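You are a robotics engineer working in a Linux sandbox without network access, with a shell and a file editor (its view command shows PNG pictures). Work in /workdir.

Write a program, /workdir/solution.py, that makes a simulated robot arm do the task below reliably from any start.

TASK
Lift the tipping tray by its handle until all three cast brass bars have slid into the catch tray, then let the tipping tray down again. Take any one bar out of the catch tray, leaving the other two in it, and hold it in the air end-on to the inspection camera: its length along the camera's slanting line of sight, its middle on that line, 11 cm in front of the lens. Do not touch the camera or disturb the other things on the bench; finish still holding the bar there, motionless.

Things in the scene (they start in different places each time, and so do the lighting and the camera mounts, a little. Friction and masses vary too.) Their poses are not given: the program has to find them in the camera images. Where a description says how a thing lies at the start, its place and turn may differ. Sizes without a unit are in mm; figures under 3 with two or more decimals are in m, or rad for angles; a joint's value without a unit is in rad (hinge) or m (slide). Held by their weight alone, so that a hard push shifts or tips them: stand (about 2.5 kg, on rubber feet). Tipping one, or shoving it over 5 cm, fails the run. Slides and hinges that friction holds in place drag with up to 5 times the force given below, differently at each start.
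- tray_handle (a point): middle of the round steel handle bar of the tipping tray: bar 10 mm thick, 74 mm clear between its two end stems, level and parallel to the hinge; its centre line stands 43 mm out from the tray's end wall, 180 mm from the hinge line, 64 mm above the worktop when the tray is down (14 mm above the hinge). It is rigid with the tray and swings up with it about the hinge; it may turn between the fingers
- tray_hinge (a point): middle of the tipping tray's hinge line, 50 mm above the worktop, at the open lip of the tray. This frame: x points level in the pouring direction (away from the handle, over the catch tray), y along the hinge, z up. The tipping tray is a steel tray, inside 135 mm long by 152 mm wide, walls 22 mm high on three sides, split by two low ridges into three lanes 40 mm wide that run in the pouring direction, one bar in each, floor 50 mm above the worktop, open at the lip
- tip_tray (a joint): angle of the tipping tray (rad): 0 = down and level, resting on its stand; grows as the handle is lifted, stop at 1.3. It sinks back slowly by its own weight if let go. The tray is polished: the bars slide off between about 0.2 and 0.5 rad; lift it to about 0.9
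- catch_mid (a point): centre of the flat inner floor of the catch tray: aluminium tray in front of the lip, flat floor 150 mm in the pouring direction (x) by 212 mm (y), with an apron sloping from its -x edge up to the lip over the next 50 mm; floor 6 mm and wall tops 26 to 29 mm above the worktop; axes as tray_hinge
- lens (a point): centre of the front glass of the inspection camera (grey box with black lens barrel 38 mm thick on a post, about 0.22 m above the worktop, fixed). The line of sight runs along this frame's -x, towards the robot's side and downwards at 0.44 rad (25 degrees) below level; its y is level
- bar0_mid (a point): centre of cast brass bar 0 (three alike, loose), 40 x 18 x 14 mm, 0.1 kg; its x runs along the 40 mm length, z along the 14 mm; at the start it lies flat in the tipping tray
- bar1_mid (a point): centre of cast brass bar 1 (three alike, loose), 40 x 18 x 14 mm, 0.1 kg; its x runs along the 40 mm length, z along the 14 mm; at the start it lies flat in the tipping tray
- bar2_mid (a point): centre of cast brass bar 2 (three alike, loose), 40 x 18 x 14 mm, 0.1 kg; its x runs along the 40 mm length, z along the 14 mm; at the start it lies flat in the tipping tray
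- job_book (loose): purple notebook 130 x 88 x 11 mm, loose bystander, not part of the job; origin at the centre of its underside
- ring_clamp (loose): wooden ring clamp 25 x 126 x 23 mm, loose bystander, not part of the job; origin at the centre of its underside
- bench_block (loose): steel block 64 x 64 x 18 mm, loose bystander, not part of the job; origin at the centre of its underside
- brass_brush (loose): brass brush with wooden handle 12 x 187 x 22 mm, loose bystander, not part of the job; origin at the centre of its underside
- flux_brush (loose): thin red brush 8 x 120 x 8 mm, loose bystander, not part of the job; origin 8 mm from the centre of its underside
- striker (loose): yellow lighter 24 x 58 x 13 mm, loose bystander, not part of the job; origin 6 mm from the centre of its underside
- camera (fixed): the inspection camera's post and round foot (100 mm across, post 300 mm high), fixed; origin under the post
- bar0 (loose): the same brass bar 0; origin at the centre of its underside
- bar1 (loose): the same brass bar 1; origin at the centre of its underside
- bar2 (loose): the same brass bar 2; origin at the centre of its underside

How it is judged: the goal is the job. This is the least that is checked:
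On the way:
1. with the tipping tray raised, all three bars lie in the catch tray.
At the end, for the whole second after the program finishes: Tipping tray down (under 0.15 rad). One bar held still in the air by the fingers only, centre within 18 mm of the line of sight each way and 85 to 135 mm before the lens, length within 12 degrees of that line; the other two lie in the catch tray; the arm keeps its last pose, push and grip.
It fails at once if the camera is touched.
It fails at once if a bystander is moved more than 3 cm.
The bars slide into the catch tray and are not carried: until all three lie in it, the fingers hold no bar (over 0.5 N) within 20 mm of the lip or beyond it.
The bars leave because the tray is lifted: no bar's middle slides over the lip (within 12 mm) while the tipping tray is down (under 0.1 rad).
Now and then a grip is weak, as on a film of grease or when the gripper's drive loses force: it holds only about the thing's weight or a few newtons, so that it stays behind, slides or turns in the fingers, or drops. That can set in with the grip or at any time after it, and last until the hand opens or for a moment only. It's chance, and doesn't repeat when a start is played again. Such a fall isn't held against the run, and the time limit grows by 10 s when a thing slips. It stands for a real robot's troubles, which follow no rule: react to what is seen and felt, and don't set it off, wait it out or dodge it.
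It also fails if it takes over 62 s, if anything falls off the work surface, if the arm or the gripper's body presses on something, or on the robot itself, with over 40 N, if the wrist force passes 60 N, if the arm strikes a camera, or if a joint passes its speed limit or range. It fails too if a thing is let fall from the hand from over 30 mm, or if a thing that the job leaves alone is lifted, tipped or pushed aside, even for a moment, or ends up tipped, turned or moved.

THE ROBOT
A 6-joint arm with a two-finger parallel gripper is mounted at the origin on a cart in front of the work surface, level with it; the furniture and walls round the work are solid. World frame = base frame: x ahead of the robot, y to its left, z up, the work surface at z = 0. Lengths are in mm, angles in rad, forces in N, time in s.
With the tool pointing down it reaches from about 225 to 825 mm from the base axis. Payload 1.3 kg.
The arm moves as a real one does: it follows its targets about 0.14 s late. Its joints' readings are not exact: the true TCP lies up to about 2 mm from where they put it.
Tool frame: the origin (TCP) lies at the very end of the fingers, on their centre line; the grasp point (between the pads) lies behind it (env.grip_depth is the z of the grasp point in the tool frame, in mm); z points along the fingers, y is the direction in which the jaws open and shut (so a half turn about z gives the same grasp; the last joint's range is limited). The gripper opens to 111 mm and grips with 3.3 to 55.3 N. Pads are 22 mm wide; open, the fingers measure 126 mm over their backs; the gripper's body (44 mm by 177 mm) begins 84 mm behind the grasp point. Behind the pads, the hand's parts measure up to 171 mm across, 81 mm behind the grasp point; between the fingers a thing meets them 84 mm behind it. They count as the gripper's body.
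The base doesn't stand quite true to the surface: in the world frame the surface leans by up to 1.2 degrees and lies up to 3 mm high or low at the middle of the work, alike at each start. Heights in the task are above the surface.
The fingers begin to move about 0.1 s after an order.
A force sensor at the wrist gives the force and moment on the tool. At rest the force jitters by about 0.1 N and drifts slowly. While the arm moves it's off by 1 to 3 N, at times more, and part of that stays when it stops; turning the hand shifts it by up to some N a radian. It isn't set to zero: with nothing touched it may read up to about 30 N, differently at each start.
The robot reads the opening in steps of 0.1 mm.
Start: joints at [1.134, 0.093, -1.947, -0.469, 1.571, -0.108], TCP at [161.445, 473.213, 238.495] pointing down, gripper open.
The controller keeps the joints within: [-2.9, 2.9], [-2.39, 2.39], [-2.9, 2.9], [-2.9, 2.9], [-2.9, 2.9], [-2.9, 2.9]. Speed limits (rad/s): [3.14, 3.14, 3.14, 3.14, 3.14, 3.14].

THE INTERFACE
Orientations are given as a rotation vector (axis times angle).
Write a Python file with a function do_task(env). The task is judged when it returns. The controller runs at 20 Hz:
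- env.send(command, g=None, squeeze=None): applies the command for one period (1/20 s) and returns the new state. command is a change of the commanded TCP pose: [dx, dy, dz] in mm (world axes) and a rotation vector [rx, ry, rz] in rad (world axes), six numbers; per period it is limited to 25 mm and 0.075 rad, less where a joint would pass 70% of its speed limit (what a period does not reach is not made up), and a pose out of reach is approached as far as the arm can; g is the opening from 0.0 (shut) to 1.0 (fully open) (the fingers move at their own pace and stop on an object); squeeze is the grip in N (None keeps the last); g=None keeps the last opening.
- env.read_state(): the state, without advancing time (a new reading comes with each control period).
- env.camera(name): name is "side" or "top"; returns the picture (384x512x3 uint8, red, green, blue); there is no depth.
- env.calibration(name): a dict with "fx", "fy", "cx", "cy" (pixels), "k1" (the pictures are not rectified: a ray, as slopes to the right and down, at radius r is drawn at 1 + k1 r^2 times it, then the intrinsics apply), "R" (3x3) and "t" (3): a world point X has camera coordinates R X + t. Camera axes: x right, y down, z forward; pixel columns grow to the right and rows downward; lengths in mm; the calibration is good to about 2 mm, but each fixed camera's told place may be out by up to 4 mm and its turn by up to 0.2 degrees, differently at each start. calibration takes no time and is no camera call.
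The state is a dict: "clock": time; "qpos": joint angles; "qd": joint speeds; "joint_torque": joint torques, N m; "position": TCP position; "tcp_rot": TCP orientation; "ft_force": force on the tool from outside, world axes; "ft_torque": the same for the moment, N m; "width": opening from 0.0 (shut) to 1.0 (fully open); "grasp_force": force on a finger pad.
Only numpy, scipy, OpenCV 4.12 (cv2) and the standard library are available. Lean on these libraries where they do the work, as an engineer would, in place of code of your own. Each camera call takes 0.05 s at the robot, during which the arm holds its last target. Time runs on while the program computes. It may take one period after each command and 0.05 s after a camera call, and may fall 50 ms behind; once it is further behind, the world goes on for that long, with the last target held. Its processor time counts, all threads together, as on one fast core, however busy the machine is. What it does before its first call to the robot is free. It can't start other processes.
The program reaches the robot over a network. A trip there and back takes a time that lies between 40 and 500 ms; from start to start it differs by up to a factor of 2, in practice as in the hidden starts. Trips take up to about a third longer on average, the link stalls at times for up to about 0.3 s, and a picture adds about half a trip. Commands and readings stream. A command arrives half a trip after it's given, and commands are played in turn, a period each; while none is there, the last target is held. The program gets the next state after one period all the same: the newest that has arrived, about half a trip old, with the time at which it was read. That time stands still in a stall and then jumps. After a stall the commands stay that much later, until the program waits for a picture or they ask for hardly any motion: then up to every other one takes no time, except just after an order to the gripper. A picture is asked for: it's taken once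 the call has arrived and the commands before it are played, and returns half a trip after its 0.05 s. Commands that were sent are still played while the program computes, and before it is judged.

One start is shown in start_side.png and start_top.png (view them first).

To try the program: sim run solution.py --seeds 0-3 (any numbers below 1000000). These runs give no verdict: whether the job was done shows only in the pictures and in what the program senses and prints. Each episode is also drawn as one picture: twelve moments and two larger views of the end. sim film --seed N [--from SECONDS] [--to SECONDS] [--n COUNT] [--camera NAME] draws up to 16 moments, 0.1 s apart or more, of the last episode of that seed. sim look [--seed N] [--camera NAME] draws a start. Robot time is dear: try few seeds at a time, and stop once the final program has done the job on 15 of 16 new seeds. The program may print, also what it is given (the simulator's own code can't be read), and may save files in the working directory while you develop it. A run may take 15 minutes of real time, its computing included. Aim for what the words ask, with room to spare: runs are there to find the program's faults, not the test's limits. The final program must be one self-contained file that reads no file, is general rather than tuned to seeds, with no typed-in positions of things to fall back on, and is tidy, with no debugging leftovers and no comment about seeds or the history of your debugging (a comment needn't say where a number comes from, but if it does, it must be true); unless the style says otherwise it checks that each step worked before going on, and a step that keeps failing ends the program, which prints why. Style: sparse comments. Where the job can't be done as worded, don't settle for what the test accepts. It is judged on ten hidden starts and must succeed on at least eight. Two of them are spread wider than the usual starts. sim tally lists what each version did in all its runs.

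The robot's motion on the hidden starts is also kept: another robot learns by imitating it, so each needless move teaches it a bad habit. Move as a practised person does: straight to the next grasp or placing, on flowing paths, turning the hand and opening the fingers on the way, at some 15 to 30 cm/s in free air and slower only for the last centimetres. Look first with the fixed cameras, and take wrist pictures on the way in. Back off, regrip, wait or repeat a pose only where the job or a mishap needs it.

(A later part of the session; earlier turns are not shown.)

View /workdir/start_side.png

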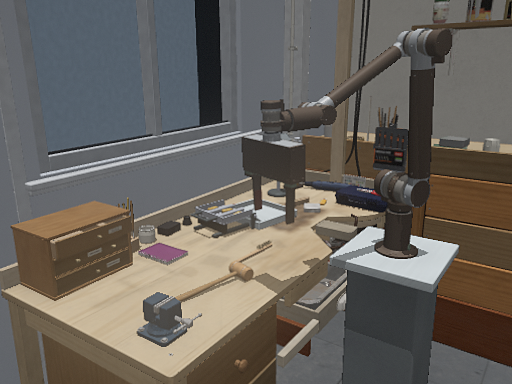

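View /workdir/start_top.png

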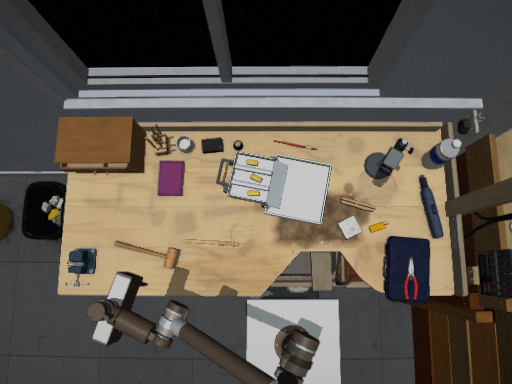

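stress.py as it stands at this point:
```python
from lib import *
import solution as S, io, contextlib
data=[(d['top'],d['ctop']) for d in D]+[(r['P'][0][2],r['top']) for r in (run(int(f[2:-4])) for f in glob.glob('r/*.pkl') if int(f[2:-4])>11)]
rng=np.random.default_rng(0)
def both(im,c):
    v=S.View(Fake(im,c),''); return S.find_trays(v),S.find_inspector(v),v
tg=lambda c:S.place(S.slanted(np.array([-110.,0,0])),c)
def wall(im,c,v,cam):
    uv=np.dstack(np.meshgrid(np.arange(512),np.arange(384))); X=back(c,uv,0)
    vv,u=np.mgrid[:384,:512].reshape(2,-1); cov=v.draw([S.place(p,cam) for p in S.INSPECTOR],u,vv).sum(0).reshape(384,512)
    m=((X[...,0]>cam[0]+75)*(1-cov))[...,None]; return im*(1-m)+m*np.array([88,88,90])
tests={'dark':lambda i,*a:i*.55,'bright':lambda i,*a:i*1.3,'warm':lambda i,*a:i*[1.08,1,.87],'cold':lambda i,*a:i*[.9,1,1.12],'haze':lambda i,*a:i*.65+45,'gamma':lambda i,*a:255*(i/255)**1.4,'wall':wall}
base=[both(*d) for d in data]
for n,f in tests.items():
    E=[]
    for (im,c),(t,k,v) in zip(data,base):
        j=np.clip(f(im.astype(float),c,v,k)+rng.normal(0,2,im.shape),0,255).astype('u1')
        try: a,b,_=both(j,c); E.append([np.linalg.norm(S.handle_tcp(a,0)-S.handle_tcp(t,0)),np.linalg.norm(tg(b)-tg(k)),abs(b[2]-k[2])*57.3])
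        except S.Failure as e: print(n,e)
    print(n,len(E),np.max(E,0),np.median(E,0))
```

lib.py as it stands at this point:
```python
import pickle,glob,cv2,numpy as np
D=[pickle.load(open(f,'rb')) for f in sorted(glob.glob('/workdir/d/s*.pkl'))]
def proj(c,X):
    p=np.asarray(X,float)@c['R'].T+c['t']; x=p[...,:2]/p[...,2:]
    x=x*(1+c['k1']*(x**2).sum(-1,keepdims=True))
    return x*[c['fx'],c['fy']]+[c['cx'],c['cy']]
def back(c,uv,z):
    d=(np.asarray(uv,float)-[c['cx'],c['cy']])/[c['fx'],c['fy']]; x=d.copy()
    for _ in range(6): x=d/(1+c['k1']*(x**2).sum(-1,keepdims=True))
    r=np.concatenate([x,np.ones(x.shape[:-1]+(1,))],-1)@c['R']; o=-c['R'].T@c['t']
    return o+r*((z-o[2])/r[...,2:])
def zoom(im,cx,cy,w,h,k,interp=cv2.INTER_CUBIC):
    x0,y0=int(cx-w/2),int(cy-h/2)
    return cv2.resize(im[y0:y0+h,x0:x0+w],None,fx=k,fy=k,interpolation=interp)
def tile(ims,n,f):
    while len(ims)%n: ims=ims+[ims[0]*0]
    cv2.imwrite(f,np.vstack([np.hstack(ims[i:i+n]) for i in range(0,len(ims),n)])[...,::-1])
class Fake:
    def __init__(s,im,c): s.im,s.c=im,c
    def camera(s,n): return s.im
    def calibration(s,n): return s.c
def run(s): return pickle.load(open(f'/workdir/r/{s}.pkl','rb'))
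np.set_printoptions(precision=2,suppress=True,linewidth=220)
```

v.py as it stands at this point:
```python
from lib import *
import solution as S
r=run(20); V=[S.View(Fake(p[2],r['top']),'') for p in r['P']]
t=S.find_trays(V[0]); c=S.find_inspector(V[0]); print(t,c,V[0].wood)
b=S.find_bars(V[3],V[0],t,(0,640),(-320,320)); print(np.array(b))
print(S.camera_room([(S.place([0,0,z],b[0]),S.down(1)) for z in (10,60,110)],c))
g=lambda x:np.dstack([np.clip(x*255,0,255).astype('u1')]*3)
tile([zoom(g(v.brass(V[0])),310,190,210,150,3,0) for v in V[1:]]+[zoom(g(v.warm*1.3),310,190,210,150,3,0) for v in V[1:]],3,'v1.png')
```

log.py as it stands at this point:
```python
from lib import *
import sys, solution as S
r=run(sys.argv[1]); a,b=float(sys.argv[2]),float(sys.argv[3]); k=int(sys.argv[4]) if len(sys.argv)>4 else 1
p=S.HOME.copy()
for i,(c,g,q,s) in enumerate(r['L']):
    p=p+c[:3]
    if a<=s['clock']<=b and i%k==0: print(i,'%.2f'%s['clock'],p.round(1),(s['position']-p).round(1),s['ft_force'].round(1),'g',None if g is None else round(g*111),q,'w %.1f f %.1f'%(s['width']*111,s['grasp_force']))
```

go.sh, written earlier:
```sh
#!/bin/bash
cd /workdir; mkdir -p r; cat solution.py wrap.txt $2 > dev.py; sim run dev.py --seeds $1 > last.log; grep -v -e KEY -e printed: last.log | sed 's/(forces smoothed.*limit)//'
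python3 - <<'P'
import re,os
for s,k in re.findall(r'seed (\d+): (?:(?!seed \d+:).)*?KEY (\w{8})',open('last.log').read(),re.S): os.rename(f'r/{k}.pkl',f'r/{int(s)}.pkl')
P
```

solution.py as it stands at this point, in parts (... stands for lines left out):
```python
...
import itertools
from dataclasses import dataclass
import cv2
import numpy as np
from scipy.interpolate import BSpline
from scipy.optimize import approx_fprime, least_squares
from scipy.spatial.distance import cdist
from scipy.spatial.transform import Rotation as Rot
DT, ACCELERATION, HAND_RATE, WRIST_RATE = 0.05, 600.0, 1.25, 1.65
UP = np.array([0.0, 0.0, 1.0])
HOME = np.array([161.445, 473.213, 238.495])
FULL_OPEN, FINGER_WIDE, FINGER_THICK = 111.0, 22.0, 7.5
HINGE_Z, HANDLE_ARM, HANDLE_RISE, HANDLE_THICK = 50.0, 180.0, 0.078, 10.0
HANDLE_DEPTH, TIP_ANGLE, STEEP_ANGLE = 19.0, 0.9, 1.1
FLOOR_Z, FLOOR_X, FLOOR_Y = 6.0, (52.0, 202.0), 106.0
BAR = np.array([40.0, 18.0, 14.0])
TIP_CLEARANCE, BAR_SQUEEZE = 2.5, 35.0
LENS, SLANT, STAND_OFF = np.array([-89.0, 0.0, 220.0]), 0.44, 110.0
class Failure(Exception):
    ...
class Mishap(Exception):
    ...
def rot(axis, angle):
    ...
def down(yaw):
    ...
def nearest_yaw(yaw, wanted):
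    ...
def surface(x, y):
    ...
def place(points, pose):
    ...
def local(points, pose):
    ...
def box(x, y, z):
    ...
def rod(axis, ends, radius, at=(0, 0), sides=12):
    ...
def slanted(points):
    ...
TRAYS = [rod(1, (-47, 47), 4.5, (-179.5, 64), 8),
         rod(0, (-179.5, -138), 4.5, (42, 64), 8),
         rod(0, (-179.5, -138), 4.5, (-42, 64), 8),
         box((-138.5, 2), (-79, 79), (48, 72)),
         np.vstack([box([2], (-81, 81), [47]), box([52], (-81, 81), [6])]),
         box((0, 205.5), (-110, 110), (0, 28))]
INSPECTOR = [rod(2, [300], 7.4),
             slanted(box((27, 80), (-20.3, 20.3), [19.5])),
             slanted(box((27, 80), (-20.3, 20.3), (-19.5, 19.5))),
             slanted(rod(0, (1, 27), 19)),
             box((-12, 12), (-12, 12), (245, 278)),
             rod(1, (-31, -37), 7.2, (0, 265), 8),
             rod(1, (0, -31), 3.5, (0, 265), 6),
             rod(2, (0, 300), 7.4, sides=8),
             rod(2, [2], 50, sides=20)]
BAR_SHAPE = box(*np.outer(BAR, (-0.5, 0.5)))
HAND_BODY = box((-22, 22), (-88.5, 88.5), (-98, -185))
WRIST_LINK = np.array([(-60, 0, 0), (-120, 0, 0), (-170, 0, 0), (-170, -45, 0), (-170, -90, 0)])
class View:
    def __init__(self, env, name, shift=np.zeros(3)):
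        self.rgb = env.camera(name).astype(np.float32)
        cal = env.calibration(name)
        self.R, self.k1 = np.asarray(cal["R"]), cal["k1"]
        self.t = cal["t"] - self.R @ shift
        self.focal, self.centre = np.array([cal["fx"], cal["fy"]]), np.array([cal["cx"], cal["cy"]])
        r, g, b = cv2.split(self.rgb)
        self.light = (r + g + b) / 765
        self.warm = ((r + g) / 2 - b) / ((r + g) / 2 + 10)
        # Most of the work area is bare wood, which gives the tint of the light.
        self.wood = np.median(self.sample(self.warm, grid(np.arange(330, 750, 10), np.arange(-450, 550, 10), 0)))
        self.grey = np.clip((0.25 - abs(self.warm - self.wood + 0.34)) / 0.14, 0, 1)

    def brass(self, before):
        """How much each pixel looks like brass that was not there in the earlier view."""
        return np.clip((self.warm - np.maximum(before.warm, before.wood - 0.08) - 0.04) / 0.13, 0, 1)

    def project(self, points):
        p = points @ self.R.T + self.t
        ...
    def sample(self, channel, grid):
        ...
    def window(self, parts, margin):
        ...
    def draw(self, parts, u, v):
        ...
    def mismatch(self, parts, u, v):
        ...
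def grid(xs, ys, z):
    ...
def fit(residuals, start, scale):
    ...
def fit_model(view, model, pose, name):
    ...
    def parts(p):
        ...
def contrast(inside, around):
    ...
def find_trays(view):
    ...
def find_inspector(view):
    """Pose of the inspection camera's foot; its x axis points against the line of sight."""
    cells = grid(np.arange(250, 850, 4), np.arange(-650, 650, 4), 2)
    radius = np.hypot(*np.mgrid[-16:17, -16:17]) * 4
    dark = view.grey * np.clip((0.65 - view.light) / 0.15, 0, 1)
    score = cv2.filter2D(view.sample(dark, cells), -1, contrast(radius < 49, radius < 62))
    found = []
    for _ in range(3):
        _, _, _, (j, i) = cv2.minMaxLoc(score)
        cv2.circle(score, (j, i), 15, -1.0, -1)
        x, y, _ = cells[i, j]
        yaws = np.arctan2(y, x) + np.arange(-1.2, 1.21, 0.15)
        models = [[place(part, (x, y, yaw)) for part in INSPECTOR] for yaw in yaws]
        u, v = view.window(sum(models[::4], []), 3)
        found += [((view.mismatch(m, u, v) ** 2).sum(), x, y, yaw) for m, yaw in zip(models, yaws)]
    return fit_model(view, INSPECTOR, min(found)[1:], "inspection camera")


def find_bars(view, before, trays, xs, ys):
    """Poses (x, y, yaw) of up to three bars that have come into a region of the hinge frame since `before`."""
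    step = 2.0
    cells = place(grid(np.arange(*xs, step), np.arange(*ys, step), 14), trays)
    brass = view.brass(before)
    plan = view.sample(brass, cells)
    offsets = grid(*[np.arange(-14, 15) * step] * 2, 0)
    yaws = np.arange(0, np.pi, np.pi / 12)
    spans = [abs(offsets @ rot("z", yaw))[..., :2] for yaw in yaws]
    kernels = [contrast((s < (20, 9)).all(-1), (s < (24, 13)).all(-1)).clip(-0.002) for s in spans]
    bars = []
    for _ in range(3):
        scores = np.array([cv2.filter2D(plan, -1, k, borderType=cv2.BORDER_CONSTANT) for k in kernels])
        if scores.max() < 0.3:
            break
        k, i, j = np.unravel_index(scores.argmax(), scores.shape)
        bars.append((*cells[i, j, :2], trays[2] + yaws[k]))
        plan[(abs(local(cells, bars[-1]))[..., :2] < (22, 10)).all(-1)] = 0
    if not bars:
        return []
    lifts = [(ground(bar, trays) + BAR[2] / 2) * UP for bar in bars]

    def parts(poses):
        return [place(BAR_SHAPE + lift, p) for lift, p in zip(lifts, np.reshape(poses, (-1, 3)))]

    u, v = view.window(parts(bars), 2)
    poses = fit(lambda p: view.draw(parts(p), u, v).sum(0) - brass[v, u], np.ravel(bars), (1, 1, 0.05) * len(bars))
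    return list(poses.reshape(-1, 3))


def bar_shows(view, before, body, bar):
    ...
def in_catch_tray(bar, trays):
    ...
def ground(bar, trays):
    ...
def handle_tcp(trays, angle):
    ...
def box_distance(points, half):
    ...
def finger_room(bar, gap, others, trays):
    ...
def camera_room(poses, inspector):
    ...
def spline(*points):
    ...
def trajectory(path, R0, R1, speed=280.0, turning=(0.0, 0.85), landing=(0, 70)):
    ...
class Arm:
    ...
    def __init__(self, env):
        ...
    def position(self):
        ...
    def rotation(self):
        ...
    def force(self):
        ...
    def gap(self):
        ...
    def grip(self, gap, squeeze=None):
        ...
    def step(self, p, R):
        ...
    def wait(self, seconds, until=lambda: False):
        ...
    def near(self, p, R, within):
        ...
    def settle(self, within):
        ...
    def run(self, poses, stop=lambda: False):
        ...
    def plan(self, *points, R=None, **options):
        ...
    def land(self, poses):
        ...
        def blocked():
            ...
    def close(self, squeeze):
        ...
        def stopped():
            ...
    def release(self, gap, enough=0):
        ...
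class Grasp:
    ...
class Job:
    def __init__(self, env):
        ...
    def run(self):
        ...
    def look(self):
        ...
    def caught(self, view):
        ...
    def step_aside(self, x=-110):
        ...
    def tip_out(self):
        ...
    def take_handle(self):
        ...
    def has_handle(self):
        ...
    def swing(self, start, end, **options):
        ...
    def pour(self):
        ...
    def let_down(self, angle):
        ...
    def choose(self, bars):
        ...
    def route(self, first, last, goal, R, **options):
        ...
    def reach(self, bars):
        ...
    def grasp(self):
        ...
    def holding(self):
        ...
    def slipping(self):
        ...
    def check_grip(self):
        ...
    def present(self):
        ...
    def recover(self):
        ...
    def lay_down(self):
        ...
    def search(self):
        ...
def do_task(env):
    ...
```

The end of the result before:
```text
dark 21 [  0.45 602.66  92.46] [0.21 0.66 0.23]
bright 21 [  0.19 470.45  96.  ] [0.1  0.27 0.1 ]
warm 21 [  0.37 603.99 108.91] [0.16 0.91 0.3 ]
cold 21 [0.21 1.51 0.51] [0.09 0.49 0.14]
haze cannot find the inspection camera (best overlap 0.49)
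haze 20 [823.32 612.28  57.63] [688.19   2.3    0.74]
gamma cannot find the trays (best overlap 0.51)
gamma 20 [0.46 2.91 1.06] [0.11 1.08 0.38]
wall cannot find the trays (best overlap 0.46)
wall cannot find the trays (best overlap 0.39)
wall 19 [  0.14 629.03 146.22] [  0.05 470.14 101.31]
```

```bash
cd /workdir; python3 - <<'E'
s=open('solution.py').read()
def rep(a,b):
    global s
    assert s.count(a)==1,a
    s=s.replace(a,b)
def between(a,b,new):
    global s
    i=s.index(a); j=s.index(b,i); s=s[:i]+new+s[j:]
between("        # Most of the work area","    def brass(",'''        # The bench is mostly bare wood and the room mostly grey, which gives the tint of the light.
        bench = self.sample(self.warm, grid(np.arange(330, 750, 10), np.arange(-450, 550, 10), 0))
        self.wood, neutral = np.percentile(bench, 70), np.percentile(self.warm[self.light > 0.15], 30)
        self.grey = np.clip((0.75 - abs(self.warm - neutral) / (self.wood - neutral)) / 0.4, 0, 1)

''')
rep("before.wood - 0.08","before.wood - 0.09")
between("    dark = view.grey","def find_bars",'''    dark = view.grey * np.clip((0.7 - view.light) / 0.15, 0, 1)
    score = cv2.filter2D(view.sample(dark, cells), -1, contrast(radius < 49, radius < 62))
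    found = []
    for _ in range(4):
        _, _, _, (j, i) = cv2.minMaxLoc(score)
        cv2.circle(score, (j, i), 15, -1.0, -1)
        x, y, _ = cells[i, j]
        yaws = np.arctan2(y, x) + np.arange(-1.2, 1.21, 0.15)
        models = [[place(part, (x, y, yaw)) for part in INSPECTOR] for yaw in yaws]
        u, v = view.window(sum(models[::2], []), 2)
        k = np.argmin([(view.mismatch(model, u, v) ** 2).sum() for model in models])
        found.append(((view.mismatch(models[k], *view.window(models[k], 2)) ** 2).mean(), x, y, yaws[k]))
    print("DBG cand", np.round(sorted(f[0] for f in found), 3))
    return fit_model(view, INSPECTOR, min(found)[1:], "inspection camera")


''')
open('solution.py','w').write(s)
E
OMP_NUM_THREADS=1 OPENBLAS_NUM_THREADS=1 python3 stress.py > st.log; grep -v DBG st.log; grep cand st.log | tr -d '[]' | awk '{print $4/$3}' | sort -n | head -8;  grep cand st.log | head -21
python3 - <<'E'
from lib import *
import solution as S
for d in D[:4]:
    v=S.View(Fake(d['top'],d['ctop']),''); print(S.find_trays(v),S.find_inspector(v),v.wood,np.percentile(v.warm[v.light>.15],[20,30,40]))
E
```

```text
dark 21 [0.48 1.7  0.52] [0.21 0.48 0.13]
bright 21 [0.27 0.78 0.27] [0.07 0.25 0.07]
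warm 21 [0.18 0.84 0.37] [0.04 0.2  0.08]
cold 21 [0.1  1.07 0.4 ] [0.05 0.21 0.09]
haze 21 [0.6  2.79 0.97] [0.39 1.11 0.46]
gamma 21 [0.16 1.26 0.47] [0.06 0.31 0.1 ]
wall 21 [0.21 3.47 1.22] [0.07 0.84 0.32]
1.1
1.1
1.125
1.22222
1.375
1.375
1.5
1.5
DBG cand [0.03 0.09 0.23 0.37]
DBG cand [0.02 0.14 0.17 0.21]
DBG cand [0.02 0.11 0.23 0.41]
DBG cand [0.04 0.17 0.19 0.24]
DBG cand [0.03 0.18 0.2  0.21]
DBG cand [0.02 0.12 0.2  0.24]
DBG cand [0.04 0.17 0.18 0.2 ]
DBG cand [0.01 0.11 0.17 0.19]
DBG cand [0.03 0.16 0.17 0.24]
DBG cand [0.04 0.12 0.18 0.23]
DBG cand [0.03 0.12 0.2  0.24]
DBG cand [0.03 0.14 0.17 0.21]
DBG cand [0.04 0.13 0.2  0.21]
DBG cand [0.03 0.17 0.24 0.35]
DBG cand [0.05 0.15 0.2  0.21]
DBG cand [0.04 0.11 0.18 0.23]
DBG cand [0.03 0.1  0.19 0.19]
DBG cand [0.03 0.17 0.23 0.28]
DBG cand [0.03 0.12 0.18 0.24]
DBG cand [0.03 0.15 0.2  0.22]
DBG cand [0.03 0.12 0.2  0.23]
DBG cand [0.03 0.09 0.23 0.37]
[523.4  193.05  -1.77] [ 681.84 -205.55   -0.11] 0.32466486 [0.02 0.03 0.04]
DBG cand [0.02 0.14 0.17 0.21]
[502.11 226.18  -1.39] [ 658.2  -215.83   -0.3 ] 0.36572996 [0.07 0.08 0.09]
DBG cand [0.02 0.11 0.23 0.41]
[528.16 189.21  -1.73] [ 650.05 -268.06   -0.52] 0.33900517 [0.02 0.03 0.04]
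DBG cand [0.04 0.17 0.19 0.24]
[437.72 205.51  -1.54] [ 624.97 -354.72   -0.45] 0.31178188 [-0.01  0.01  0.02]
```

```bash
cd /workdir; python3 - <<'E'
s=open('solution.py').read()
s=s.replace('''        _, _, _, (j, i) = cv2.minMaxLoc(score)
''','''        _, roundness, _, (j, i) = cv2.minMaxLoc(score)
''').replace('''        found.append(((view.mismatch(models[k], *view.window(models[k], 2)) ** 2).mean(), x, y, yaws[k]))
''','''        cost = (view.mismatch(models[k], *view.window(models[k], 2)) ** 2).mean()
        found.append((cost / max(roundness, 0.01), x, y, yaws[k]))
''')
open('solution.py','w').write(s)
E
OMP_NUM_THREADS=1 OPENBLAS_NUM_THREADS=1 python3 stress.py > st.log; grep -v DBG st.log; grep cand st.log | tr -d '[]' | awk '{print $4/$3}' | sort -n | head -4; sed -i '/DBG cand/d' solution.py
cat > far.txt <<'E'
_fi=find_inspector
def find_inspector(v):
    c=_fi(v); o=[np.array([540,-200,-.35]),np.array([590,-400,.25]),np.array([600,-230,-.95])][int(abs(c[0])*1000)%3]
    print('FAKE',c,o); return o
bar_shows=lambda *a:True
_pr=Job.present
def present(s): _pr(s); print(s.arm.state['qpos'])
Job.present=present
E
./go.sh 21-28 | grep -v drawn
```

```text
dark 21 [0.48 1.7  0.52] [0.21 0.48 0.13]
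bright 21 [0.27 0.78 0.27] [0.07 0.25 0.07]
warm 21 [0.18 0.84 0.37] [0.04 0.2  0.08]
cold 21 [0.1  1.07 0.4 ] [0.05 0.21 0.09]
haze 21 [0.6  2.79 0.97] [0.39 1.11 0.46]
gamma 21 [0.16 1.26 0.47] [0.06 0.31 0.1 ]
wall 21 [0.21 3.47 1.22] [0.07 0.84 0.32]
1.41667
1.44444
1.46667
1.75
seed 21: ran (14.09 s, 0.18 s of it while the program computed)
  peaks : {'wrist_N': 12.37, 'joint_speed': 0.54}
    DBG shift [-0.6 -3.8  0. ] 9.733477321814254
    DBG bars [[176.3, -3.5, 0.0], [138.5, -56.5, 2.9], [171.9, 54.9, 0.5]] [8.8, 2.8, 2.1, 8.5, 2.5, 2.3, 8.5, 2.5]
    DBG room 0 265
    DBG width 17.728833693304534
    DBG room 0 77
    DBG show 36.414364 28.885513 [-0.12729189  0.4274901 ]
seed 22: ran (13.98 s, 0.19 s of it while the program computed)
  peaks : {'wrist_N': 7.87, 'joint_speed': 0.52}
    DBG shift [-0.1  2.3  0. ] 9.617602591792656
    DBG bars [[127.4, 49.9, 0.0], [149.8, -1.7, 0.5], [151.8, -55.9, 0.5]] [8.5, 2.5, 2.3, 9.0, -1.9, 1.8, 9.0, 3.0, 1.8]
    DBG room 0 148
    DBG width 17.728833693304534
    DBG room 0 77
    DBG show 52.19635 47.531322 [0.63327142 0.90298298]
seed 23: ran (14.37 s, 0.19 s of it while the program computed)
  peaks : {'wrist_N': 8.91, 'joint_speed': 0.55}
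    DBG shift [0.5 2.9 0. ] 9.617602591792656
    DBG bars [[149.0, 52.4, -0.0], [142.0, -52.1, 2.8], [142.1, -2.9, 0.3]] [8.7, 2.7, 2.2, 8.5, 2.5, 2.3, 9.0, 3.0, 1.8]
    DBG room 0 274
    DBG width 17.728833693304534
    DBG room 0 77
    DBG show 37.44321 33.875687 [-0.32087449  0.92661104]
seed 24: ran (13.08 s, 0.18 s of it while the program computed)
  peaks : {'wrist_N': 11.02, 'joint_speed': 0.46}
    DBG shift [ 0.  -5.7  0. ] 9.733477321814254
    DBG bars [[129.5, -60.0, -0.0], [122.8, -0.3, 0.1], [140.1, 48.0, 0.4]] [8.9, 2.9, 1.9, 7.1, -0.4, -0.2, 9.4, -10.3]
    DBG room 0 102
    DBG width 17.728833693304534
    DBG room 0 74
    DBG show 37.099075 39.349674 [-0.36802919  1.62885234]
seed 25: ran (14.46 s, 0.17 s of it while the program computed)
  peaks : {'wrist_N': 9.22, 'joint_speed': 0.51}
    DBG shift [0.1 1.6 0. ] 9.617602591792656
    DBG bars [[180.4, -2.1, 2.9], [146.6, 50.9, -0.0], [176.8, -58.1, 0.5]] [-2.2, -1.2, 8.4, 2.4, 5.3, -14.2, -1.7]
    DBG room 0 64
    DBG width 17.728833693304534
    DBG room 0 63
    DBG show 51.112534 35.36248 [-0.15004604  0.70336267]
seed 26: ran (13.47 s, 0.16 s of it while the program computed)
  peaks : {'wrist_N': 8.85, 'joint_speed': 0.53}
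    DBG shift [ 0.2 -2.6  0. ] 9.617602591792656
    DBG bars [[128.4, 50.2, 0.0], [131.9, -6.2, 0.3], [135.7, -54.4, 0.3]] [9.0, 3.0, 1.9, 9.2, 3.2, 9.3, 3.3]
    DBG room 0 227
    DBG width 17.728833693304534
    DBG room 0 77
    DBG show 35.3652 37.215424 [-0.48287782  1.9764798 ]
seed 27: ran (13.84 s, 0.18 s of it while the program computed)
  peaks : {'wrist_N': 9.02, 'joint_speed': 0.55}
    DBG shift [0.1 2.2 0. ] 9.617602591792656
    DBG bars [[142.2, 0.2, 0.1], [120.2, -56.0, 2.9], [113.2, 53.0, 3.0]] [8.9, 2.9, 2.0, 8.6, 2.6, 2.3, 8.6, 2.6, 2.2]
    DBG room 0 223
    DBG width 17.728833693304534
    DBG room 0 77
    DBG show 33.299477 35.102962 [-0.21135808 -0.1450371 ]
seed 28: ran (16.14 s, 0.2 s of it while the program computed)
  peaks : {'wrist_N': 17.86, 'joint_speed': 0.48}
    DBG shift [-0.5 -2.8  0. ] 9.733477321814254
    DBG bars [[123.4, -60.0, 0.1], [146.3, 56.7, 0.3], [137.8, -4.1, 0.3]] [8.6, 2.6, 2.3, 8.5, 2.5, 2.4, 8.5, 2.5, 2.3]
    DBG room 0 270
    DBG width 17.728833693304534
    DBG room 0 73
    the grip went weak; taking a bar again
    DBG room 0 271
    DBG width 17.728833693304534
    DBG room 0 73
    DBG show 77.41371 66.05736 [0.87045649 0.80400277]
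8 run
```

```bash
cd /workdir; cat > v.py <<'E'
from lib import *
import solution as S
hv={0:(.3,1.73),1:(.82,-.2),2:(-1.48,.97),3:(.54,-1.3),4:(-.22,.94),5:(.05,-.26),6:(.61,-.69),7:(-.29,-.88),8:(1.26,-1.21)}
ims=[]
for s in range(9):
    r=run(s); c=S.find_inspector(S.View(Fake(r['P'][0][2],r['top']),''))
    im=[p for p in r['P'] if p[0]=='side'][0][2]; v=S.View(Fake(im,r['side']),'')
    ctr=v.project(S.place(S.LENS,c)); k=14;w=30;x0,y0=int(ctr[0]-5-w/2),int(ctr[1]-4-w/2); z=zoom(im,ctr[0]-5,ctr[1]-4,w,w,k).copy()
    for q in [S.slanted(S.rod(0,[0],19,sides=24)),S.INSPECTOR[2]]:
        uv=(v.project(S.place(q,c))+hv[s]-[x0,y0]+.5)*k-.5; cv2.polylines(z,[cv2.convexHull(uv.round().astype('i4'))],True,(0,255,0),1)
    ims.append(z)
tile(ims,5,'v1.png')
E
python3 v.py;  python3 log.py 28 9.5 13 | awk 'NR<45'; python3 log.py 28 0 20 | awk '{print}' | sed -n '50,66p'
```

View /workdir/v1.png

```text
179 9.50 [409.2 125.6  17.1] [ 4.3  1.  22.8] [-6.8  3.2 10.1] g 38 10 w 38.0 f 0.0
180 9.54 [409.2 125.5  13.5] [ 4.4  0.2 22.5] [-6.9  2.4 10.5] g 38 10 w 38.0 f 0.0
181 9.58 [409.2 125.5  11.9] [ 4.3 -0.4 20.6] [-6.4  3.  10.3] g 38 10 w 38.0 f 0.0
182 9.64 [409.2 125.5  10.5] [ 4.3 -0.7 17.1] [-6.   4.2  9.9] g 38 10 w 38.0 f 0.0
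183 9.70 [409.2 125.5  10.5] [ 4.2 -1.  12.6] [-6.7  4.6  9.7] g 38 10 w 38.0 f 0.0
184 9.75 [409.2 125.5  10.5] [ 3.8 -1.   9.2] [-7.2  3.6 10.3] g 38 10 w 38.0 f 0.0
185 9.80 [409.2 125.5  10.5] [ 3.2 -0.8  6.4] [-6.9  3.9 10.8] g 38 10 w 38.0 f 0.0
186 9.85 [409.2 125.5  10.5] [ 2.5 -0.7  4.3] [-7.6  4.1 11.4] g 38 10 w 38.0 f 0.0
187 9.90 [409.2 125.5  10.5] [ 2.1 -0.6  3. ] [-7.   4.2 11.3] g 38 10 w 38.0 f 0.0
188 9.94 [409.2 125.5  10.5] [ 1.8 -0.6  2.3] [-7.2  3.6 10.7] g 0 35.0 w 38.0 f 0.0
189 10.00 [409.2 125.5  10.5] [ 1.4 -0.6  1.6] [-7.2  4.1 11. ] g 0 35.0 w 38.0 f 0.0
190 10.05 [409.2 125.5  10.5] [ 1.1 -0.7  1.2] [-7.1  3.8 10.6] g 0 35.0 w 38.0 f 0.0
191 10.10 [409.2 125.5  10.5] [ 0.9 -0.7  0.9] [-6.8  3.9 11.2] g 0 35.0 w 37.4 f 0.0
192 10.15 [409.2 125.5  10.5] [ 0.7 -0.7  0.6] [-6.9  3.8 11.3] g 0 35.0 w 32.7 f 0.0
193 10.20 [409.2 125.5  10.5] [ 0.6 -0.7  0.4] [-7.1  4.1 10.9] g 0 35.0 w 25.8 f 0.0
194 10.25 [409.2 125.5  10.5] [ 0.5 -0.7  0.3] [-7.2  3.2 11.4] g 0 35.0 w 18.3 f 4.5
195 10.30 [409.2 125.5  10.5] [ 0.5 -0.7  0.3] [-6.8  3.7 11.7] g 0 35.0 w 17.7 f 34.5
196 10.35 [409.2 125.5  10.5] [ 0.5 -0.7  0.3] [-7.1  3.8 12.1] g 0 35.0 w 17.7 f 34.5
197 10.40 [409.2 125.5  11.5] [ 0.5 -0.7 -0.7] [-7.1  3.9 12.1] g 0 35.0 w 17.7 f 34.5
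198 10.45 [409.1 125.4  13.5] [ 0.6 -0.6 -2.6] [-7.2  3.9 12.4] g 0 35.0 w 17.8 f 19.7
199 10.50 [409.1 125.2  17.1] [ 0.6 -0.4 -6.2] [-7.   3.7 12.2] g 0 35.0 w 18.0 f 7.7
200 10.55 [409.1 124.9  19.6] [ 0.6 -0.1 -8.8] [-6.9  3.7 11.6] g 0 35.0 w 18.0 f 6.8
201 10.59 [409.1 125.2  19.6] [ 0.5 -0.4 -8.8] [-6.9  4.3 11.9] g 0 35.0 w 18.0 f 6.7
202 10.65 [409.2 125.5  19.6] [-1.7 -1.1 -8.8] [-7.6  3.   9.2] g 0 35.0 w 18.0 f 6.7
203 10.70 [409.2 125.5  19.6] [-2.  -1.  -6.9] [-6.7  3.   9.9] g 0 35.0 w 18.0 f 6.7
204 10.75 [409.2 125.5  19.6] [-1.6 -0.9 -4.6] [-6.7  3.7 10.3] g 0 35.0 w 17.8 f 6.7
205 10.80 [409.2 125.5  19.6] [-2.2 -1.  -3.8] [-7.2  3.4  9.6] g 38 35.0 w 17.8 f 6.7
206 10.85 [409.2 125.5  19.6] [-2.2 -0.7 -3. ] [-7.2  3.4 10.3] g 38 35.0 w 17.8 f 6.7
207 10.90 [409.2 125.5  19.6] [-2.1 -0.6 -2.4] [-6.8  3.7 10.3] g 38 35.0 w 17.8 f 6.7
208 10.95 [409.2 125.5  19.6] [-2.1 -0.5 -2. ] [-6.9  3.8 10.4] g 38 35.0 w 18.4 f 0.0
209 10.99 [409.2 125.5  19.6] [-1.8 -0.4 -1.5] [-6.7  3.7 11.2] g 38 35.0 w 22.2 f 0.0
210 11.05 [409.2 125.5  19.1] [-1.8 -0.4 -0.7] [-7.1  3.8 11. ] g 38 35.0 w 30.0 f 0.0
211 11.09 [409.2 125.5  17.5] [-1.8 -0.3  1. ] [-7.1  3.5 10.9] g 38 35.0 w 34.6 f 0.0
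212 11.15 [409.2 125.5  15.1] [-1.7 -0.3  3.6] [-7.2  3.5 11.1] g 38 35.0 w 37.1 f 0.0
213 11.20 [409.2 125.5  12.6] [-1.4 -0.2  6.1] [-6.7  3.9 11. ] g 38 35.0 w 37.7 f 0.0
214 11.25 [409.2 125.5  11.1] [-1.1 -0.2  7.8] [-6.9  3.8 10.5] g 38 35.0 w 37.9 f 0.0
215 11.30 [409.2 125.5  10.5] [-0.   0.1  8.6] [-6.7  3.7 11.4] g 38 35.0 w 38.0 f 0.0
216 11.34 [409.2 125.5  10.5] [0.8 0.4 7.8] [-5.9  4.1 12. ] g 38 35.0 w 38.0 f 0.0
217 11.40 [409.2 125.5  10.5] [0.6 0.4 5.3] [-6.4  3.6 11. ] g 38 35.0 w 38.0 f 0.0
218 11.45 [409.2 125.5  10.5] [0.9 0.5 3.9] [-6.6  3.8 11.7] g 38 35.0 w 38.0 f 0.0
219 11.50 [409.2 125.5  10.5] [0.9 0.6 2.8] [-6.8  4.2 11.2] g 0 35.0 w 38.0 f 0.0
220 11.54 [409.2 125.5  10.5] [0.9 0.6 2.1] [-7.   4.2 11.1] g 0 35.0 w 38.0 f 0.0
221 11.60 [409.2 125.5  10.5] [0.9 0.6 1.6] [-7.4  4.  11.1] g 0 35.0 w 38.0 f 0.0
222 11.65 [409.2 125.5  10.5] [0.8 0.6 1.2] [-6.8  4.2 11.1] g 0 35.0 w 37.4 f 0.0
49 2.83 [524.5 414.9  46.4] [0.3 0.8 3.3] [-8.   3.6 10.7] g 42 None w 41.9 f 0.0
50 2.87 [524.5 414.9  46.4] [0.2 1.4 2.4] [-7.8  3.9 10.4] g 0 8 w 41.9 f 0.0
51 2.92 [524.5 414.9  46.4] [0.1 2.  1.9] [-8.   3.8 10.4] g 0 8 w 41.9 f 0.0
52 2.98 [524.5 414.9  46.4] [-0.2  2.6  1.7] [-8.3  3.7 10.4] g 0 8 w 41.9 f 0.0
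53 3.02 [524.5 414.9  46.4] [-0.4  3.   1.6] [-8.5  4.2 10.7] g 0 8 w 41.8 f 0.0
54 3.07 [524.5 414.9  46.4] [-0.5  3.2  1.6] [-7.9  3.9 11. ] g 0 8 w 37.7 f 0.0
55 3.12 [524.5 414.9  46.4] [0.2 2.3 1.5] [-8.1  3.3 10.6] g 0 8 w 29.8 f 0.0
56 3.17 [524.5 414.9  46.4] [0.3 2.  1.5] [-7.9  3.7 10.7] g 0 8 w 23.5 f 0.0
57 3.23 [524.5 414.9  46.4] [ 0.7 -1.6  0.8] [-16.4  -4.8  19.2] g 0 8 w 14.5 f 5.5
58 3.27 [524.5 414.9  46.4] [ 1.2 -3.6  0.7] [-19.4  -6.1  22.7] g 0 8 w 9.7 f 8.0
59 3.33 [524.5 414.9  46.4] [ 2.  -3.3  0.8] [-16.4  -2.   18.9] g 0 8 w 9.7 f 8.0
60 3.37 [524.  412.1  46.4] [ 2.6 -0.5  0.8] [-16.5  -1.6  18.8] g 0 22 w 9.7 f 8.0
61 3.42 [524.  412.   47.5] [ 2.6 -0.5 -0.3] [-15.3  -1.4  18.2] g 0 22 w 9.4 f 22.2
62 3.47 [524.  411.9  49.3] [ 2.6 -0.4 -2.1] [-13.8  -2.5  17.7] g 0 22 w 9.4 f 22.0
63 3.52 [523.9 411.5  52.8] [ 2.7  0.  -5.6] [-13.6  -1.   18.1] g 0 22 w 9.4 f 22.0
64 3.58 [523.8 410.9  57.7] [  2.8   0.7 -10.5] [-14.3   0.2  19. ] g 0 22 w 9.4 f 22.0
65 3.62 [523.6 410.   63.6] [  2.9   1.6 -16.4] [-12.1   0.4  17.9] g 0 22 w 9.4 f 22.0
```

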